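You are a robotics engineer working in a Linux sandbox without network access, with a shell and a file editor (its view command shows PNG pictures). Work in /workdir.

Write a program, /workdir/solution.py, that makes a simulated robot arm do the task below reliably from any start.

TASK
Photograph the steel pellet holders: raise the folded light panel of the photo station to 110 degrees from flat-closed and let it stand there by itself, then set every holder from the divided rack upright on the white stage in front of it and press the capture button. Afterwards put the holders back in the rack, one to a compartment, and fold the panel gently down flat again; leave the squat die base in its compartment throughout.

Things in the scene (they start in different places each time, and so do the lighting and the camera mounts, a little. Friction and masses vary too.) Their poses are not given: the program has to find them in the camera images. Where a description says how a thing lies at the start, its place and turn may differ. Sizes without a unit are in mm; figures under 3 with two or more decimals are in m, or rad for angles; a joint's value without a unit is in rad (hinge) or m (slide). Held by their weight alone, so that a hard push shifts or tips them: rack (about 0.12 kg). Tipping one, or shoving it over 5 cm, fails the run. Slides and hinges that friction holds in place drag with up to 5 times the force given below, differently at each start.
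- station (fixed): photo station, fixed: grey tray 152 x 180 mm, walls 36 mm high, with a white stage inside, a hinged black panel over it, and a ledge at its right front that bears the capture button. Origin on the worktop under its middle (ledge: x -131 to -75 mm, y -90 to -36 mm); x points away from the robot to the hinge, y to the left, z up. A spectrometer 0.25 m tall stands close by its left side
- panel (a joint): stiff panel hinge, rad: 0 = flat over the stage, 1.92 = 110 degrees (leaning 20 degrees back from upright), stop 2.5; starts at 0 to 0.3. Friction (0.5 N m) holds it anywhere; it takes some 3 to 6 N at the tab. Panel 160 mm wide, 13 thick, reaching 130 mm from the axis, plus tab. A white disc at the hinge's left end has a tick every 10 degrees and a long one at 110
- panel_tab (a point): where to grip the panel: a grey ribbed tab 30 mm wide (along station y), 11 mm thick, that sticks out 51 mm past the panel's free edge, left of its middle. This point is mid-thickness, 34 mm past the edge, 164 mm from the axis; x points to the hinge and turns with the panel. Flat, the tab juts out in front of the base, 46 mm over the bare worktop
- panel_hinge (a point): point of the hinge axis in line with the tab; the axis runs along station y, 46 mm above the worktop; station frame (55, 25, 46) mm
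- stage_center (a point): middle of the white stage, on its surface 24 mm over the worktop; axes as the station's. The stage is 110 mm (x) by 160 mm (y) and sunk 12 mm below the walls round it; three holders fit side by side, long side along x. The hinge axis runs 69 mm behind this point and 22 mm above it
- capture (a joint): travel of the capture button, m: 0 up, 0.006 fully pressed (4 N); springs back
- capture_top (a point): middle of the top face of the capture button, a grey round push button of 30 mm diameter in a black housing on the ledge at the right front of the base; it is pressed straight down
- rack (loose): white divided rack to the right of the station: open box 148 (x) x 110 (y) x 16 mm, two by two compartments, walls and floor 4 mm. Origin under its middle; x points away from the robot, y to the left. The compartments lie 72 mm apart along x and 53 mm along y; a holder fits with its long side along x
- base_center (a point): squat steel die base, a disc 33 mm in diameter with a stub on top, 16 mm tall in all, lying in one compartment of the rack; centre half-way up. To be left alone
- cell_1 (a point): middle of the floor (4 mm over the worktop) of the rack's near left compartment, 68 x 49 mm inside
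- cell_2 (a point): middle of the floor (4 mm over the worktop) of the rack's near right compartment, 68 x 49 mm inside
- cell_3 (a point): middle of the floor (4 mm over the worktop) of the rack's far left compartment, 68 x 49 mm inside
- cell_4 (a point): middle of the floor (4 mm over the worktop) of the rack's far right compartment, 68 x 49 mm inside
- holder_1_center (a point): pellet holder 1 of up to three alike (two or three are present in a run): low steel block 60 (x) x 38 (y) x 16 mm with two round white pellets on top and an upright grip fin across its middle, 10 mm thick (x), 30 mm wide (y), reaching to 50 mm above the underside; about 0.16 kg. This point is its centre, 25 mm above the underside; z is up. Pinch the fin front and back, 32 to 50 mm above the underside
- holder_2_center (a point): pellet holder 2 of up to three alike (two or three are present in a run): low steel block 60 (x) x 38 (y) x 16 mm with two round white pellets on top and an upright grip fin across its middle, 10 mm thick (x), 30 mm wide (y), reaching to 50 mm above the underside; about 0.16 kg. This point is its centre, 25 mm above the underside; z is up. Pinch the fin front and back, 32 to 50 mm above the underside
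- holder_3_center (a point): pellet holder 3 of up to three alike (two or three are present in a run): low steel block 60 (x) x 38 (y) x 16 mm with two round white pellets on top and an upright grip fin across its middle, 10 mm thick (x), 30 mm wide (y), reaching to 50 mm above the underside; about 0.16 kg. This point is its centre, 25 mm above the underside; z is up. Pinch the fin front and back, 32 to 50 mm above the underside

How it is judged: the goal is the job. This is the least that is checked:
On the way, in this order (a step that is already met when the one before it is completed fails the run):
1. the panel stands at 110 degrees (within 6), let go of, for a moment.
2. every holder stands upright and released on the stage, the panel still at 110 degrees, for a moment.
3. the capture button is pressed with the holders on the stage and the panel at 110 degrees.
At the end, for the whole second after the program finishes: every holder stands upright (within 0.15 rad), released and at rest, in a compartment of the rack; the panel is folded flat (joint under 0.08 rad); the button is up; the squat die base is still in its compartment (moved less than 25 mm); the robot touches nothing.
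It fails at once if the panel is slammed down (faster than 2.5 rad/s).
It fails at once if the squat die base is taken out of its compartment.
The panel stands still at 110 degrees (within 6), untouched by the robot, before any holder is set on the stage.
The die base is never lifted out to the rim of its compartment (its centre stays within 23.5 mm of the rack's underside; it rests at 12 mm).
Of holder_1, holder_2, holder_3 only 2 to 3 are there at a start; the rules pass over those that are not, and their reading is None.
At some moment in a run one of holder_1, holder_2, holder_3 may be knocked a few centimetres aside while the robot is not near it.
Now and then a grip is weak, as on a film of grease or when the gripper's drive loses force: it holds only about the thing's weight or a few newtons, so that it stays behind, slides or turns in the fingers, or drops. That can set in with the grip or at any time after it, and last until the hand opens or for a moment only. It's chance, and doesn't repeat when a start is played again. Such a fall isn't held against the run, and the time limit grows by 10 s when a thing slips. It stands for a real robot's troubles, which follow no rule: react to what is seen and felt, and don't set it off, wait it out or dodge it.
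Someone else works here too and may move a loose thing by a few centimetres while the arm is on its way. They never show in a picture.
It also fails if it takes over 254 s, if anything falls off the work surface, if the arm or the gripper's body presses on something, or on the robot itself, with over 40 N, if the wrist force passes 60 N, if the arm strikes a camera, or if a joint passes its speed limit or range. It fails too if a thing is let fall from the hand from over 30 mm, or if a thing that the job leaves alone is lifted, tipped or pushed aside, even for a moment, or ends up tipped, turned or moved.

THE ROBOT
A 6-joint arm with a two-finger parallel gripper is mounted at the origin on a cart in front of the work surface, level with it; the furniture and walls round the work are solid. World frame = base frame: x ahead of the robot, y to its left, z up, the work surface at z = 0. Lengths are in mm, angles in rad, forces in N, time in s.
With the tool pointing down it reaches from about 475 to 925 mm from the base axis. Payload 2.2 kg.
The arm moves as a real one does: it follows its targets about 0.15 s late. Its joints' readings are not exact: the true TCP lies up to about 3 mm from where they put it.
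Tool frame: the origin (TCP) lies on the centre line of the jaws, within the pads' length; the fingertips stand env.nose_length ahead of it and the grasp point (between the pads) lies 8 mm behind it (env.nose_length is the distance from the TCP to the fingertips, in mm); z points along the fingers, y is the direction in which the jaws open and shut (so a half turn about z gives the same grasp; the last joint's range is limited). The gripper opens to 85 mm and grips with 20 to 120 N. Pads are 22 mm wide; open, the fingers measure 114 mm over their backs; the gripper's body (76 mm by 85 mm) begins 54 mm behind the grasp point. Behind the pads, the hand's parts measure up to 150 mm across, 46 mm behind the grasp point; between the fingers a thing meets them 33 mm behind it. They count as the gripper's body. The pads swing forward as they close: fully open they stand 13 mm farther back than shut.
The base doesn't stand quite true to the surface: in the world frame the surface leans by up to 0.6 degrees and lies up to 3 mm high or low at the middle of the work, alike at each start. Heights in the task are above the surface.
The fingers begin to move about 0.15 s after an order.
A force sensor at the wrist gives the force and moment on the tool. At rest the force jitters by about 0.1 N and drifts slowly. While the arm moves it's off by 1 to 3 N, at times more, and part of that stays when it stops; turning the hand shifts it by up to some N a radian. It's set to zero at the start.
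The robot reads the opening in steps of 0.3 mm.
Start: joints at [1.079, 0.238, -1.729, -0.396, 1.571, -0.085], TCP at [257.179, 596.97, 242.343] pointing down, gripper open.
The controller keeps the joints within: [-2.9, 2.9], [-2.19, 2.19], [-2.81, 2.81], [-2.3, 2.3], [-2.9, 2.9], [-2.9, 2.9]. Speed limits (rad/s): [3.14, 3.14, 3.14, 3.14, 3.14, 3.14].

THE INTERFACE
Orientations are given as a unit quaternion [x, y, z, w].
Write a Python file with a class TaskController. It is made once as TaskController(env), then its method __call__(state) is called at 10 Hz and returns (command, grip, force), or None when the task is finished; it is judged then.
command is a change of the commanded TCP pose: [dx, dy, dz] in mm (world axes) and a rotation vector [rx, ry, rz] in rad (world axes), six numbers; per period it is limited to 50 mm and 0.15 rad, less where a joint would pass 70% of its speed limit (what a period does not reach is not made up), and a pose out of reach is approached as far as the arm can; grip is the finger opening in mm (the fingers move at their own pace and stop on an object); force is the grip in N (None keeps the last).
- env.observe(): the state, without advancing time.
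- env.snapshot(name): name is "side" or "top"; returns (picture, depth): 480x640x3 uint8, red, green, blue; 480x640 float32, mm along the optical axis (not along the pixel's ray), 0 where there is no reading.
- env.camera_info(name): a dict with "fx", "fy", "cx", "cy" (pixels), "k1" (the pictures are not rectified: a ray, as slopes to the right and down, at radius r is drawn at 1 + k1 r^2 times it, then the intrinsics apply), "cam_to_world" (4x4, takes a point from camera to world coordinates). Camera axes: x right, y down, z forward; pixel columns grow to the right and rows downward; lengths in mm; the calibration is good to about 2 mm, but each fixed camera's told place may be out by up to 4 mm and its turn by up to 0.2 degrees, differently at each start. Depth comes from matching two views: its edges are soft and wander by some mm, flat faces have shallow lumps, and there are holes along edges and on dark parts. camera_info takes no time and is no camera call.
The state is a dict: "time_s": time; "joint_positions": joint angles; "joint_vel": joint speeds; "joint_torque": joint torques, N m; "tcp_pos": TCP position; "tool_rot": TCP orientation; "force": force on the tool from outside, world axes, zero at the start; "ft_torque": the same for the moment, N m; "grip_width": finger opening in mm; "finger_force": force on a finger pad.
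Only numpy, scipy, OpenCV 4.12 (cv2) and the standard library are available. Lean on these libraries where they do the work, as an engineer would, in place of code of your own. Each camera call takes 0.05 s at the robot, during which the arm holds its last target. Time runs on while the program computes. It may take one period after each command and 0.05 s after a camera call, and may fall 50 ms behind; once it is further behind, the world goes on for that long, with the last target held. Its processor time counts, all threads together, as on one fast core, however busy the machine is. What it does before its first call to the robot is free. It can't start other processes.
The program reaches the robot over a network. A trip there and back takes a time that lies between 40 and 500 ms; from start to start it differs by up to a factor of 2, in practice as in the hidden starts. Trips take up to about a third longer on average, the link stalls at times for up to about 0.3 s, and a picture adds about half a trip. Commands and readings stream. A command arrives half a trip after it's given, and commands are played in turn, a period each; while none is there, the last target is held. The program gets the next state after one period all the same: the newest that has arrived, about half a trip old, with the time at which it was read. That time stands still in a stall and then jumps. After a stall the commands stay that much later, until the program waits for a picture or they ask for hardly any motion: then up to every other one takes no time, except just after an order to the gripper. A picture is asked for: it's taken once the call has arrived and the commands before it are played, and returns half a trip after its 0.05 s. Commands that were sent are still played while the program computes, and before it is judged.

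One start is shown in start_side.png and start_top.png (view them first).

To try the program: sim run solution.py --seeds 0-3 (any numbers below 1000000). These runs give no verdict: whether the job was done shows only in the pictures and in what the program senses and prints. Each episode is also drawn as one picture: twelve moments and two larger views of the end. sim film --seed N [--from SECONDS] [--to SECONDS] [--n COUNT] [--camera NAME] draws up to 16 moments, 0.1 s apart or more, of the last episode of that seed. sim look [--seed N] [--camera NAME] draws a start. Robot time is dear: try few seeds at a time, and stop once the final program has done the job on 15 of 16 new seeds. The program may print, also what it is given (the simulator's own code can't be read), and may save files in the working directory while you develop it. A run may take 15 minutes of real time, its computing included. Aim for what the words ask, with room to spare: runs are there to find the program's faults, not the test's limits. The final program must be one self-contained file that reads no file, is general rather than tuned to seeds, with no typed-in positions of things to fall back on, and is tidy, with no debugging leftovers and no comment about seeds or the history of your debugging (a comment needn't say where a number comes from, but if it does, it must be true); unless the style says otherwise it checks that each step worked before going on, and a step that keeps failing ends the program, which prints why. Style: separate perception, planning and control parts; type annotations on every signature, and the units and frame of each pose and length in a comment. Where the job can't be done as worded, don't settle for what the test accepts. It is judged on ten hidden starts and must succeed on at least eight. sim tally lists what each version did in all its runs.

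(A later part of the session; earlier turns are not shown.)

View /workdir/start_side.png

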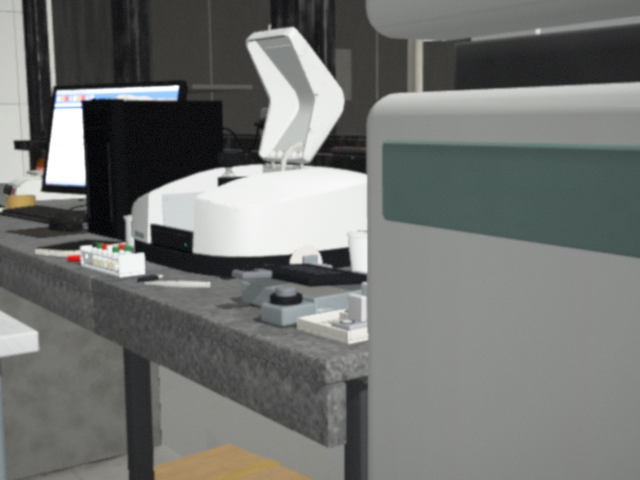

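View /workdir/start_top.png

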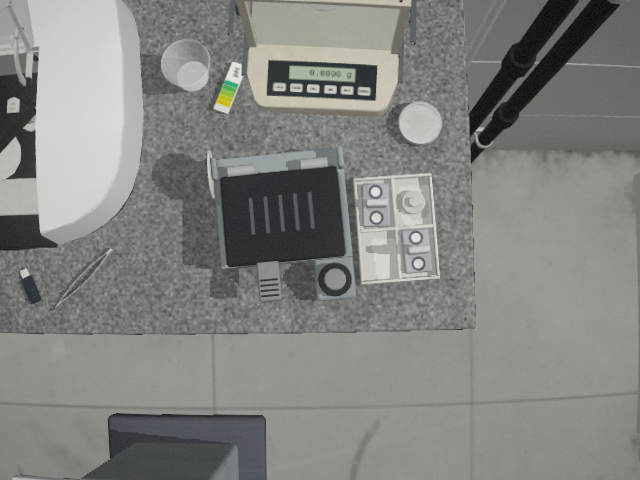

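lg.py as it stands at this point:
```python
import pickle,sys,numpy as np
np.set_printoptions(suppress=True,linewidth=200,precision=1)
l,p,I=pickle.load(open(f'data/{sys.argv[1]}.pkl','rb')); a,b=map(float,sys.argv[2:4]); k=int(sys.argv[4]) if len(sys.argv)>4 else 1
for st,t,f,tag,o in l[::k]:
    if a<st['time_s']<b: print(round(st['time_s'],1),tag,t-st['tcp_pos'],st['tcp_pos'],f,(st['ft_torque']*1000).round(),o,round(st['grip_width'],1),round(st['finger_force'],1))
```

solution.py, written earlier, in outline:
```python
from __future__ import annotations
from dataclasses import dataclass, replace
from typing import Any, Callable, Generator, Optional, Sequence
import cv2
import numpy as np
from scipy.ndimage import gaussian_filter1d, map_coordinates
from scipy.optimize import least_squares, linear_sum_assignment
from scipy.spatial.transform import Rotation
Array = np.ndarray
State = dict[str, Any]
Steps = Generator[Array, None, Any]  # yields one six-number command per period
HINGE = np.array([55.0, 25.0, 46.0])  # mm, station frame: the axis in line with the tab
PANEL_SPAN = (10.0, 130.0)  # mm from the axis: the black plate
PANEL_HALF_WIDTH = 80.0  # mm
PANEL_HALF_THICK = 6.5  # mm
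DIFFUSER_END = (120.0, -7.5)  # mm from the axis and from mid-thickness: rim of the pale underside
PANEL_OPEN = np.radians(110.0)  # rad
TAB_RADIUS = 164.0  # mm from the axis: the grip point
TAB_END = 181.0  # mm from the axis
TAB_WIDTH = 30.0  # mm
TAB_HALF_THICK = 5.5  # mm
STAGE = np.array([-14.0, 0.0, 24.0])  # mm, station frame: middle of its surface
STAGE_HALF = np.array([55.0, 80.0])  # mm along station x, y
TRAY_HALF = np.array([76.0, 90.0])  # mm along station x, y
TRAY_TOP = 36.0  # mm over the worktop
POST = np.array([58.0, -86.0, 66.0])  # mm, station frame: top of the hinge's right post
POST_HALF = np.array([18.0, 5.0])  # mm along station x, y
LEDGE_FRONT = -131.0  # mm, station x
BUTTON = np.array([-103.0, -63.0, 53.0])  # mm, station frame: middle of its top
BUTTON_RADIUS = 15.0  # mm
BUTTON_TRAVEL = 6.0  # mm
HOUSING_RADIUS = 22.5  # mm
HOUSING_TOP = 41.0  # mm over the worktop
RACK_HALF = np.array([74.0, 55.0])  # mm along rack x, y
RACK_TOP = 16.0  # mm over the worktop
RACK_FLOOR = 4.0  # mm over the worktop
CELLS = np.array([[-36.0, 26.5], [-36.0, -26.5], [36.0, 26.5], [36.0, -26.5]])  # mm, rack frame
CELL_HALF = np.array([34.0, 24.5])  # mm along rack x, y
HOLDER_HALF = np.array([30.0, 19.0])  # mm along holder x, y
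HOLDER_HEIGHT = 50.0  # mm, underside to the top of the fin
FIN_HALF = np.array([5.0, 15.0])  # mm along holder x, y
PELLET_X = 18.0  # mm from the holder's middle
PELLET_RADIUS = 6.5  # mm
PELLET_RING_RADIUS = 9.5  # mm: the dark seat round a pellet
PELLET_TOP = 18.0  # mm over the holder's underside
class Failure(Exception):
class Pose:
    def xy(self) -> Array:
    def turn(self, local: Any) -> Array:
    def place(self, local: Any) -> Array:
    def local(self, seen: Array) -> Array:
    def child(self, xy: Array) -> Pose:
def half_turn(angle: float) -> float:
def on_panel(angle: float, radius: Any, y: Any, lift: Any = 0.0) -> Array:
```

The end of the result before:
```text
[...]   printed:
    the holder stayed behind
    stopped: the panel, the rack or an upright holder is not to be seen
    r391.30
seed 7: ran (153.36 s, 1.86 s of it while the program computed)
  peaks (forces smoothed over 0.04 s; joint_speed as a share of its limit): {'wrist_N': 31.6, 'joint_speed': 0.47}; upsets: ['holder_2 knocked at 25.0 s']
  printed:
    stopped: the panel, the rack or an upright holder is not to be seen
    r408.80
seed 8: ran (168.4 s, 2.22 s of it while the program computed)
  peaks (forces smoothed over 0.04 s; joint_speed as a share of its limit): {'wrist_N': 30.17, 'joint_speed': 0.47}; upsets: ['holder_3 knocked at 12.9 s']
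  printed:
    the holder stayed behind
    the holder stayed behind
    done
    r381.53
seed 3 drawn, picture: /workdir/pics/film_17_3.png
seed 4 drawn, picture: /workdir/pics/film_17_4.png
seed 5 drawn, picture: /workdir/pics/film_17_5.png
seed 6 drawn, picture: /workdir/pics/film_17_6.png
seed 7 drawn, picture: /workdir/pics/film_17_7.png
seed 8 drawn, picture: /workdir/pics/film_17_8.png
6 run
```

```bash
cd /workdir; for n in r407.06 r382.64 r391.30 r408.80 r381.53; do tail -n 3 data/$n.txt; echo; done; cat data/r408.76.txt; python3 lg.py r408.76 13 22 2;  cat > t4.py <<'E'
from solution import *
import pickle,sys
o=[]
for n in 'r407.06 r408.76 r382.64 r391.30 r408.80'.split():
    l,p,I=pickle.load(open(f'data/{n}.pkl','rb')); S=find_station(View(p[0][2],I)); v=View(p[-3][2],I)
    r=find_rack(v); print(find_panel(v,S),r,len(find_holders(v,S,r))); o.append(cv2.resize(p[-3][2][120:380,150:500,::-1],None,fx=1.8,fy=1.8))
cv2.imwrite('pics/a.png',np.vstack([np.hstack(o[:3]),np.hstack(o[2:])]))
E
python3 t4.py
```

View /workdir/pics/a.png

```text
132.5-136.6 set_down (497.7,-234.4,-0.037)->(510.8,-434.9,0.000) c2 = 1.896  F4 minff 61
137.2-138.9 look  =  panel 108.9 rack (474.8,-461.4,-0.000) c3[ 0.9 -1.2]0.01 c2[ 0.6 -1. ]0.01 c1[ 0.7 -1.6]0.01 F3
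138.9-154.5 push_panel 1.900 0.000 = 0.002  F9

112.8-116.3 set_down (504.4,-152.6,-0.088)->(533.4,-358.9,-0.071) c2 = 1.867  F7 minff 61
116.9-118.6 look  =  panel 107.9 rack (495.6,-382.8,-0.072) c3[-1.3 -0.3]0.01 c2[-1.4  0.4]0.00 F7
118.6-133.1 push_panel 1.884 0.000 = 0.000  F8

107.1-110.5 set_down (493.2,-176.8,-0.008)->(542.9,-363.2,0.073) c2 = 2.209  F4 minff 45
111.0-112.7 look  =  panel 109.1 rack (508.9,-392.3,0.073) c0[ 1.3 -1.1]0.01 c2[ 1.1 -0.1]0.01 F4
112.7-128.2 push_panel 1.904 0.000 = 0.000  F9

128.8-132.6 set_down (505.7,-157.3,0.103)->(505.5,-386.2,-0.067) c2 = 2.096  F5 minff 61
133.2-134.7 look  =  panel 109.1 rack (467.8,-410.2,-0.068) c3[ 1.5 -1. ]0.01 c2[ 1.2 -0.9]0.01 c0[ 1.2 -1.3]0.01 F3
134.7-149.3 push_panel 1.904 0.000 = 0.000  F7

148.3-150.0 look  =  panel 109.3 rack (504.0,-435.8,-0.069) c2[ 1.1 -0.5]0.00 c0[ 1.1 -0.7]0.01 c3[ 1.3 -0.5]0.00 F3
150.0-165.6 push_panel 1.908 0.000 = 0.000  F9
165.6-166.7 look  =  panel 0.5 rack (504.0,-435.8,-0.069) c2[ 1.  -0.5]0.00 c0[ 1.1 -0.8]0.01 c3[ 1.3 -0.5]0.00 F4

8.6-11.7 touch the ledge =  [2.6 0.  0. ] F9
13.8-16.9 touch the tab =  [ 2.6 -1.9  0. ] F7
17.3-23.2 lift_panel 0.192 =   F45
23.2-24.3 look  =  panel 39.0 rack (485.0,-438.1,-0.062) c3[-0.2  1. ]0.06 c1[-0.9 -0.8]0.02 F3
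26.4-32.1 lift_panel 0.680 =   F17
32.1-33.5 look  =  panel 71.5 rack (485.1,-438.1,-0.062) c3[-0.3  1. ]0.05 c1[-0.9 -0.8]0.02 F4
33.5-41.5 push_panel 1.248 1.920 = 1.922  F12
41.5-43.0 look  =  panel 109.1 rack (485.1,-438.2,-0.062) c3[-0.2  1. ]0.05 c1[-0.9 -0.7]0.02 F2
46.0-48.7 touch the stage =  [ 2.6 -1.9 -2.8] F12
48.7-50.4 look  =  panel 109.1 rack (485.0,-438.1,-0.062) c3[-0.2  1. ]0.06 c1[-0.9 -0.8]0.02 F29
50.4-55.7 pick (446.6,-463.0,-0.045) = True  F3
55.7-56.5 lift (446.6,-463.0,-0.045)->(510.1,-212.2,0.013) cNone =   F2 minff 0
57.2-58.5 look  =  panel 108.9 rack (485.0,-438.1,-0.062) c1[-2.9 -0.2]0.03 c3[-0.2  1. ]0.06 F4
58.5-63.8 pick (444.5,-462.4,-0.035) = True  F4
63.8-64.9 lift (444.5,-462.4,-0.035)->(510.1,-212.2,0.013) cNone =   F3 minff 61
64.9-64.9 lift (444.5,-462.4,-0.035)->(510.1,-212.2,0.013) cNone =   F0 minff 0
64.9-67.2 carry (444.5,-462.4,-0.035)->(510.1,-212.2,0.013) cNone =   F3 minff 61
67.2-71.6 set_down (444.5,-462.4,-0.035)->(510.1,-212.2,0.013) cNone = -1.982  F7 minff 61
72.2-73.9 look  =  panel 109.1 rack (484.5,-438.0,-0.063) c3[-0.   0.9]0.05 S[-24.7  36.4]0.00 F4
73.9-80.0 pick (518.8,-465.8,-0.010) = True  F3
80.0-80.9 lift (518.8,-465.8,-0.010)->(511.0,-288.2,0.013) cNone =   F3 minff 61
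80.9-80.9 lift (518.8,-465.8,-0.010)->(511.0,-288.2,0.013) cNone =   F0 minff 0
80.9-82.7 carry (518.8,-465.8,-0.010)->(511.0,-288.2,0.013) cNone =   F4 minff 61
82.7-86.8 set_down (518.8,-465.8,-0.010)->(511.0,-288.2,0.013) cNone = -1.108  F4 minff 61
87.4-88.9 look  =  panel 109.1 rack (484.5,-438.0,-0.065) S[-24.7 -39.4]0.00 S[-24.7  36.4]0.00 F3
88.9-93.6 press_button  =   F30
93.6-94.8 look  =  panel 109.1 rack (484.5,-438.0,-0.064) S[-24.7 -39.4]0.00 S[-24.7  36.4]0.00 F16
94.8-100.3 pick (511.4,-289.6,0.015) = True  F4
100.3-101.2 lift (511.4,-289.6,0.015)->(446.9,-462.1,-0.064) c1 =   F4 minff 61
101.2-101.2 lift (511.4,-289.6,0.015)->(446.9,-462.2,-0.064) c1 =   F0 minff 0
101.2-103.0 carry (511.4,-289.6,0.015)->(446.9,-462.2,-0.064) c1 =   F7 minff 61
103.0-106.7 set_down (511.4,-289.6,0.015)->(446.9,-462.2,-0.064) c1 = 1.845  F6 minff 61
107.3-108.8 look  =  panel 109.1 rack (484.5,-438.0,-0.064) c1[-0.1 -0.3]0.01 S[-24.7  36.4]0.00 F4
108.8-114.7 pick (510.4,-213.8,0.015) = True  F5
114.7-115.4 lift (510.4,-213.8,0.015)->(518.8,-466.7,-0.064) c3 =   F2 minff 0
116.0-117.5 look  =  panel 109.1 rack (484.5,-438.0,-0.064) S[-26.7  36.9]0.00 c1[-0.1 -0.4]0.01 F2
117.5-123.3 pick (508.4,-213.3,0.016) = True  F10
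123.3-124.1 lift (508.4,-213.3,0.016)->(518.8,-466.7,-0.064) c3 =   F3 minff 61
124.1-124.1 lift (508.4,-213.3,0.016)->(518.7,-466.7,-0.063) c3 =   F0 minff 0
124.1-126.4 carry (508.4,-213.3,0.016)->(518.7,-466.7,-0.063) c3 =   F3 minff 61
126.4-130.0 set_down (508.4,-213.3,0.016)->(518.7,-466.7,-0.063) c3 = 2.177  F8 minff 61
130.6-132.2 look  =  panel 109.1 rack (484.5,-438.0,-0.065) c3[0.1 0.2]0.00 c1[ 0.  -0.4]0.01 F4
132.2-147.8 push_panel 1.904 0.000 = 0.000  F10
13.1  [27.3 56.7 -1. ] [ 404.6 -282.9  117.5] [-1.  -1.   0.4] [ 56.  13. -23.] 58.0 27.0 0.0
13.3  [ 3.8 11.6 -1.2] [ 428.1 -237.8  117.7] [0.1 2.1 0.2] [105.  30. -32.] 58.0 56.6 0.0
13.5  [ -1.4  -0.7 -26.2] [ 433.2 -225.5  117.1] [-0.   0.   0.1] [105.  -1. -20.] 58.0 57.9 0.0
13.7  [ -0.5  -0.  -50. ] [ 432.3 -226.1  115.3] [-1.   0.1  1. ] [108.  17. -27.] 58.0 57.9 0.0
13.9 touch [ -0.3   0.6 -24.9] [ 432.2 -226.8   90.2] [ 0.1 -0.3 -1.2] [ 99. -14. -29.] 58.0 57.9 0.0
14.1 touch [ 2.3  3.3 -3.5] [ 429.6 -229.4   68.8] [ 1.1  0.7 -1. ] [ 87. -11. -24.] 58.0 57.9 0.0
14.3 touch [ 0.9  2.2 -0.9] [ 431.  -228.4   66.2] [-0.1 -0.1 -0.1] [ 87.   2. -27.] 58.0 57.9 0.0
14.5 touch [ 0.5  1.3 -0.4] [ 431.3 -227.5   65.7] [-0.2 -0.6  0.5] [ 86.   0. -31.] 58.0 57.9 0.0
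14.7 touch [ 0.1  0.3 -0.1] [ 431.8 -226.5   65.4] [-0.  -0.   0.1] [ 95.  -7. -23.] 58.0 57.9 0.0
14.9 touch [-0.   1.1 -0.1] [ 431.9 -226.2   65.4] [-0.1  0.   0. ] [ 99.  -0. -22.] 58.0 57.9 0.0
15.1 touch [-0.1  3.  -0. ] [ 431.9 -226.2   65.3] [-0.2  0.   0. ] [ 98.   8. -24.] 58.0 57.9 0.0
15.3 touch [0.  3.  0.5] [ 431.8 -224.9   64.8] [-0.1 -0.2  0.2] [ 90.   6. -30.] 58.0 57.9 0.0
15.5 touch [0.3 3.  1.2] [ 431.5 -223.1   64.1] [-0.4  0.2  0.2] [ 87.   2. -21.] 58.0 57.9 0.0
15.7 touch [0.1 3.  0.6] [ 431.7 -221.8   64.7] [-0.1 -0.3 -0.2] [ 88.   5. -27.] 58.0 57.9 0.0
15.9 touch [-0.   3.   0.2] [ 431.8 -220.1   65.1] [-0.1 -0.3  0.2] [ 92.  10. -28.] 58.0 57.9 0.0
16.0 touch [-0.1  3.   0. ] [ 431.8 -219.3   65.3] [-0.3 -0.2 -0.1] [ 96.  -5. -16.] 58.0 57.9 0.0
16.3 touch [-0.1  2.8 -0. ] [ 431.8 -217.1   65.3] [-0.4 -0.2 -0.1] [ 90.   4. -23.] 58.0 57.9 0.0
16.5 touch [-0.1  3.  -0.1] [ 431.8 -216.1   65.4] [-0.4 -0.2 -0.1] [ 86.   1. -20.] 58.0 57.9 0.0
16.7 touch [-0.1  3.  -0. ] [ 431.8 -214.4   65.3] [-0.1 -0.2 -0.2] [ 82.  10. -21.] 58.0 57.9 0.0
16.9  [-0.  -2.8 -0.1] [ 431.8 -214.1   65.4] [ 4.9 -7.9 -7.6] [-1184.  -892.   150.] 58.0 57.9 4.1
17.1  [  0.1 -12.   -0.4] [ 431.8 -214.    65.7] [ 5.2 -9.6 -8. ] [-1431.  -978.   173.] 58.0 57.9 4.8
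17.3 lift_panel [  0.4 -12.2  -0.4] [ 431.5 -215.9   65.7] [-0.3 -0.2  0.2] [102.  10. -21.] 58.0 57.9 0.0
17.5 lift_panel [-0.2 -4.  -0.5] [ 432.1 -224.1   65.8] [ 0.4 -1.  -0.6] [ 96. -12. -29.] 58.0 57.9 0.0
17.7 lift_panel [ 0.2 -0.1 -0.2] [ 431.7 -228.    65.5] [ 0.2  0.3 -0.1] [ 91.   4. -32.] 58.0 57.9 0.0
17.9 lift_panel [ 0.   0.1 -0.1] [ 431.9 -228.2   65.3] [-0.   0.3 -0. ] [101.  -7. -32.] 58.0 57.9 0.0
18.1 lift_panel [ 0.   0.1 -0. ] [ 431.9 -228.3   65.3] [-0.1 -0.   0.2] [ 94.  -2. -21.] 0.0 57.9 0.0
18.3 lift_panel [ 0.   0.1 -0. ] [ 431.9 -228.3   65.3] [-0.1 -0.2 -0. ] [ 94.   5. -36.] 0.0 57.9 0.0
18.5 lift_panel [-0.   0.2 -0.1] [ 431.9 -228.3   65.4] [0.  0.1 1.3] [ 29. -35. -11.] 0.0 29.9 3.8
18.7 lift_panel [0.  0.2 0.2] [ 431.9 -228.3   65.4] [-2.7  1.4  3.5] [330. 428.   7.] 0.0 28.6 57.2
18.9 lift_panel [0.4 0.2 2. ] [ 431.9 -228.3   65.4] [-2.8  1.3  3.8] [335. 445.   8.] 0.0 28.6 57.2
19.1 lift_panel [1.1 0.2 5.6] [ 431.9 -228.3   65.3] [-3.4  1.8  5.5] [361. 542.   4.] 0.0 28.6 57.5
19.3 lift_panel [ 2.5  0.1 10.1] [ 431.9 -228.3   65.8] [ 5.5 -3.8 -8.3] [ -796. -1133.   -25.] 0.0 28.6 55.8
19.5 lift_panel [ 4.1  0.1 13.2] [ 432.4 -228.2   68.9] [  7.8  -4.5 -11.6] [-1068. -1205.   -24.] 0.0 28.6 55.6
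19.7 lift_panel [ 6.4 -0.2 16.3] [ 433.1 -228.1   73. ] [  9.9  -6.6 -14.3] [-1363. -1121.   -24.] 0.0 28.6 55.3
19.9 lift_panel [ 8.9 -0.4 19. ] [ 434.2 -228.1   78.2] [  7.1  -6.7 -14.4] [-1247.  -591.    -9.] 0.0 28.6 55.3
20.1 lift_panel [11.6 -0.6 21.4] [ 435.8 -228.    84.4] [  3.3  -6.4 -13.5] [-1120.   165.    21.] 0.0 28.6 55.4
20.3 lift_panel [14.5 -0.7 23.8] [ 437.8 -227.9   91. ] [ -3.   -4.4 -12. ] [-843. 1434.   48.] 0.0 28.6 55.6
20.5 lift_panel [17.4 -0.7 25.7] [ 440.6 -227.8   98.4] [-11.1  -2.7  -8.8] [-503. 2721.   17.] 0.0 28.6 56.0
20.7 lift_panel [20.4 -0.7 27.3] [ 443.9 -227.7  106. ] [-18.4  -0.3  -5.6] [-123. 4072.   18.] 0.0 28.6 56.4
20.9 lift_panel [23.  -0.8 28.3] [ 448.1 -227.6  114.3] [-27.5   1.8  -1.1] [ 406. 5711.    2.] 0.0 28.6 57.1
21.1 lift_panel [25.3 -0.7 29.3] [ 453.  -227.5  122.4] [-35.6   5.2   4.5] [1011. 7223.   -2.] 0.0 28.6 57.9
21.3 lift_panel [18.4 -0.8 19.5] [ 459.9 -227.4  132.3] [-38.7   9.8   9.7] [1549. 7938.  -36.] 0.0 28.6 58.7
21.5 lift_panel [11.  -1.  10.6] [ 467.2 -227.2  141.2] [-36.4  11.   12.3] [2123. 7689.  -45.] 0.0 28.6 59.2
21.7 lift_panel [0. 0. 0.] [ 468.8 -227.1  143. ] [-36.2  10.3  12.3] [1948. 7536.  -43.] 0.0 28.6 59.4
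21.9 lift_panel [-0.1 -0.  -0.1] [ 468.8 -227.1  143.1] [-36.   10.3  12.2] [1920. 7524.  -44.] 58.0 28.6 59.3
None Pose(x=np.float64(474.7922315790812), y=np.float64(-461.39720179513597), yaw=np.float64(-9.446486091554237e-05)) 3
None Pose(x=np.float64(484.50774882177717), y=np.float64(-438.03433091695524), yaw=np.float64(-0.06465885855834515)) 2
None Pose(x=np.float64(495.6437631783408), y=np.float64(-382.75958788004874), yaw=np.float64(-0.07103690584574994)) 2
None Pose(x=np.float64(508.88162653087517), y=np.float64(-392.3485404146459), yaw=np.float64(0.0729172121109353)) 2
None Pose(x=np.float64(467.7687725373941), y=np.float64(-410.2028208894981), yaw=np.float64(-0.06717313353262674)) 3
```

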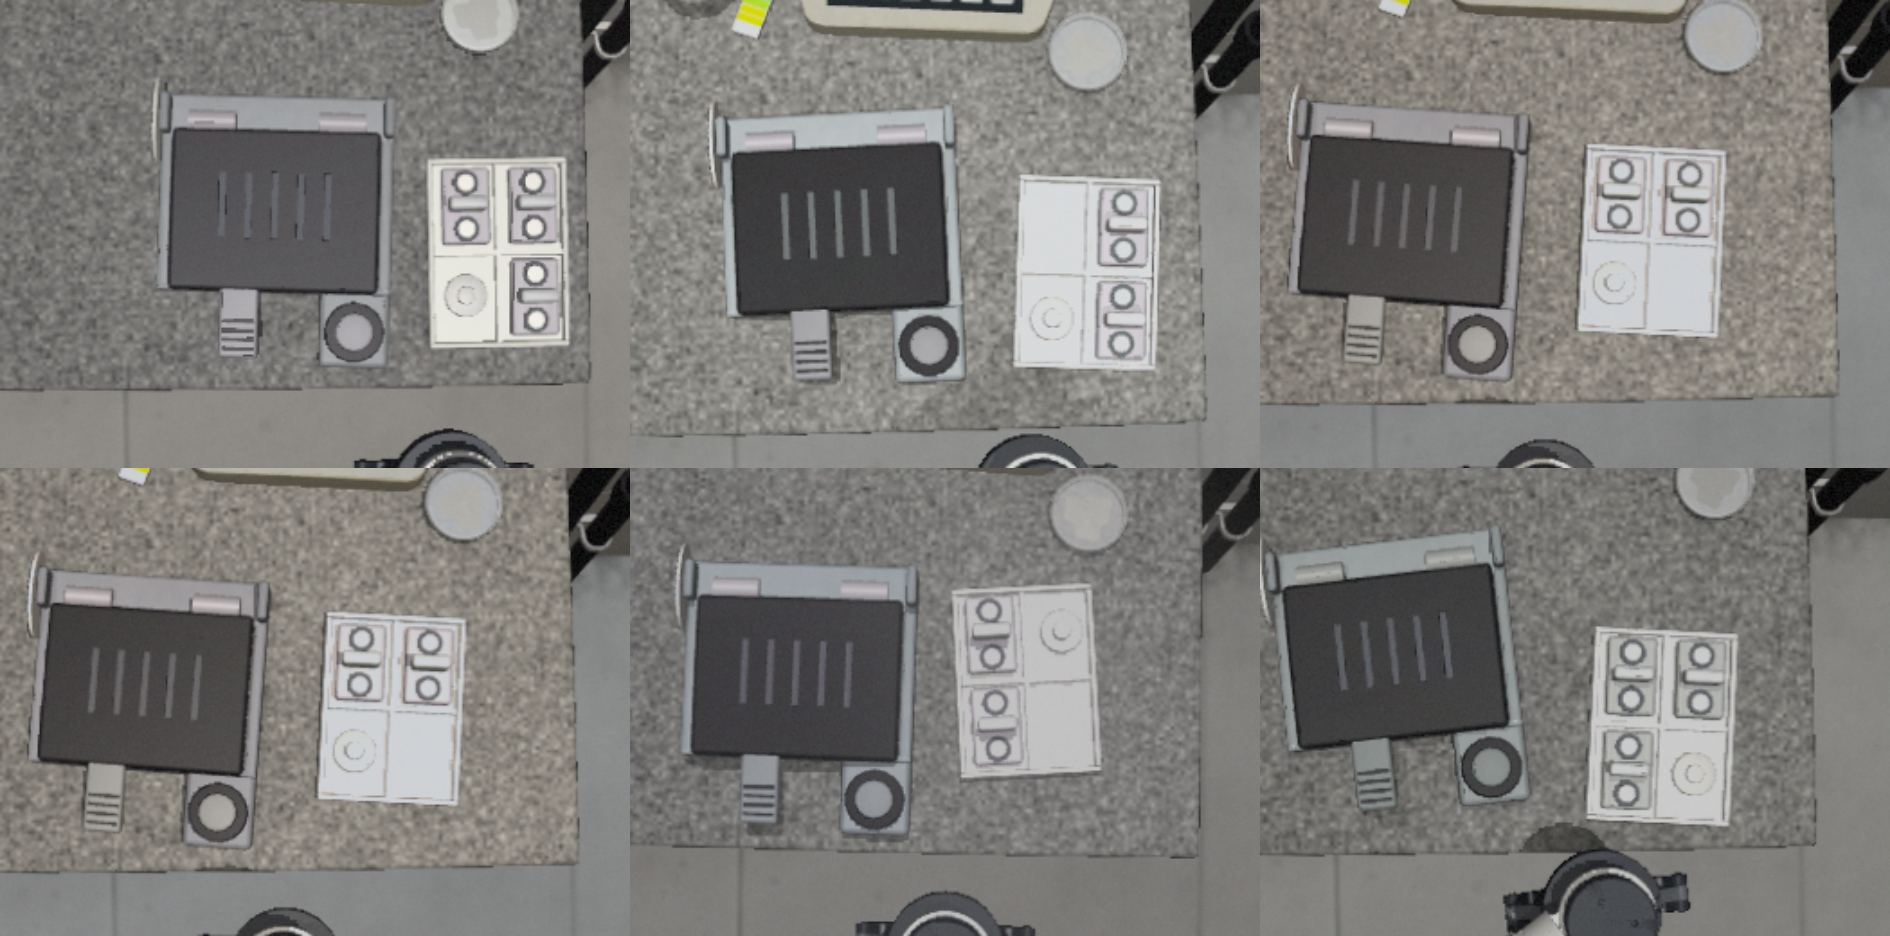

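```bash
cd /workdir; cat > t5.py <<'E'
from solution import *
import solution,pickle,glob,inspect
cv2.setNumThreads(1)
src=inspect.getsource(find_panel); src=src[:src.rindex('    return')]+'    return angles,contrast\n'; exec(src.replace('find_panel','fp'))
for f in sorted(glob.glob('data/r*.pkl')):
    l,p,I=pickle.load(open(f,'rb')); S=find_station(View(p[0][2],I)); o=[]
    for q in [p[0],p[1],p[2],p[len(p)//2],p[-3],p[-1]]:
        A,c=fp(View(q[2],I),S); k=c.argmax(); o.append(f'{A[k]:.2f}:{c[k]:.2f}/{c[np.abs(A-A[k])>.25].max():.2f}')
    S2=find_station(View(p[-1][2],I))
    print(f,*o,np.round([S2.x-S.x,S2.y-S.y,(S2.yaw-S.yaw)*100],1))
E
python3 t5.py
```

```text
data/r381.53.pkl 0.04:0.35/0.07 1.36:0.41/0.08 1.91:0.57/0.13 1.91:0.56/0.13 1.91:0.56/0.08 0.01:0.22/0.07 [-1.8  0.2  0.9]
data/r382.64.pkl 0.18:0.59/0.05 1.40:0.42/0.00 1.88:0.56/0.12 1.89:0.58/0.12 1.61:0.05/0.02 1.61:0.05/0.02 [-3.3 -0.7  0.7]
data/r391.30.pkl 0.26:0.40/0.11 1.29:0.43/0.12 1.90:0.43/0.10 1.90:0.43/0.10 0.01:0.15/0.11 0.02:0.15/0.11 [-1.3 -0.7  0.2]
data/r391.59.pkl 0.21:0.54/0.07 1.28:0.45/0.05 1.91:0.58/0.13 1.91:0.59/0.13 1.91:0.58/0.13 0.00:0.21/0.04 [-1.7  0.   0.6]
data/r406.99.pkl 0.05:0.27/0.05 1.30:0.56/0.13 1.91:0.58/0.21 1.91:0.56/0.21 1.91:0.58/0.21 0.04:0.25/0.05 [-0.3 -0.3  0.2]
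data/r407.06.pkl 0.26:0.55/0.12 1.36:0.46/0.12 1.90:0.56/0.12 1.90:0.56/0.12 1.64:0.12/0.10 1.64:0.12/0.10 [-1.8 -0.1  0.6]
data/r408.76.pkl 0.19:0.34/0.12 0.68:0.59/0.12 1.25:0.56/0.12 1.90:0.55/0.07 0.01:0.19/0.12 0.01:0.19/0.11 [-1.3  0.   0.2]
data/r408.80.pkl 0.26:0.57/0.12 1.36:0.42/0.13 1.90:0.57/0.13 1.90:0.57/0.13 0.00:0.18/0.12 0.00:0.18/0.12 [-1.7 -0.3  0.6]
```

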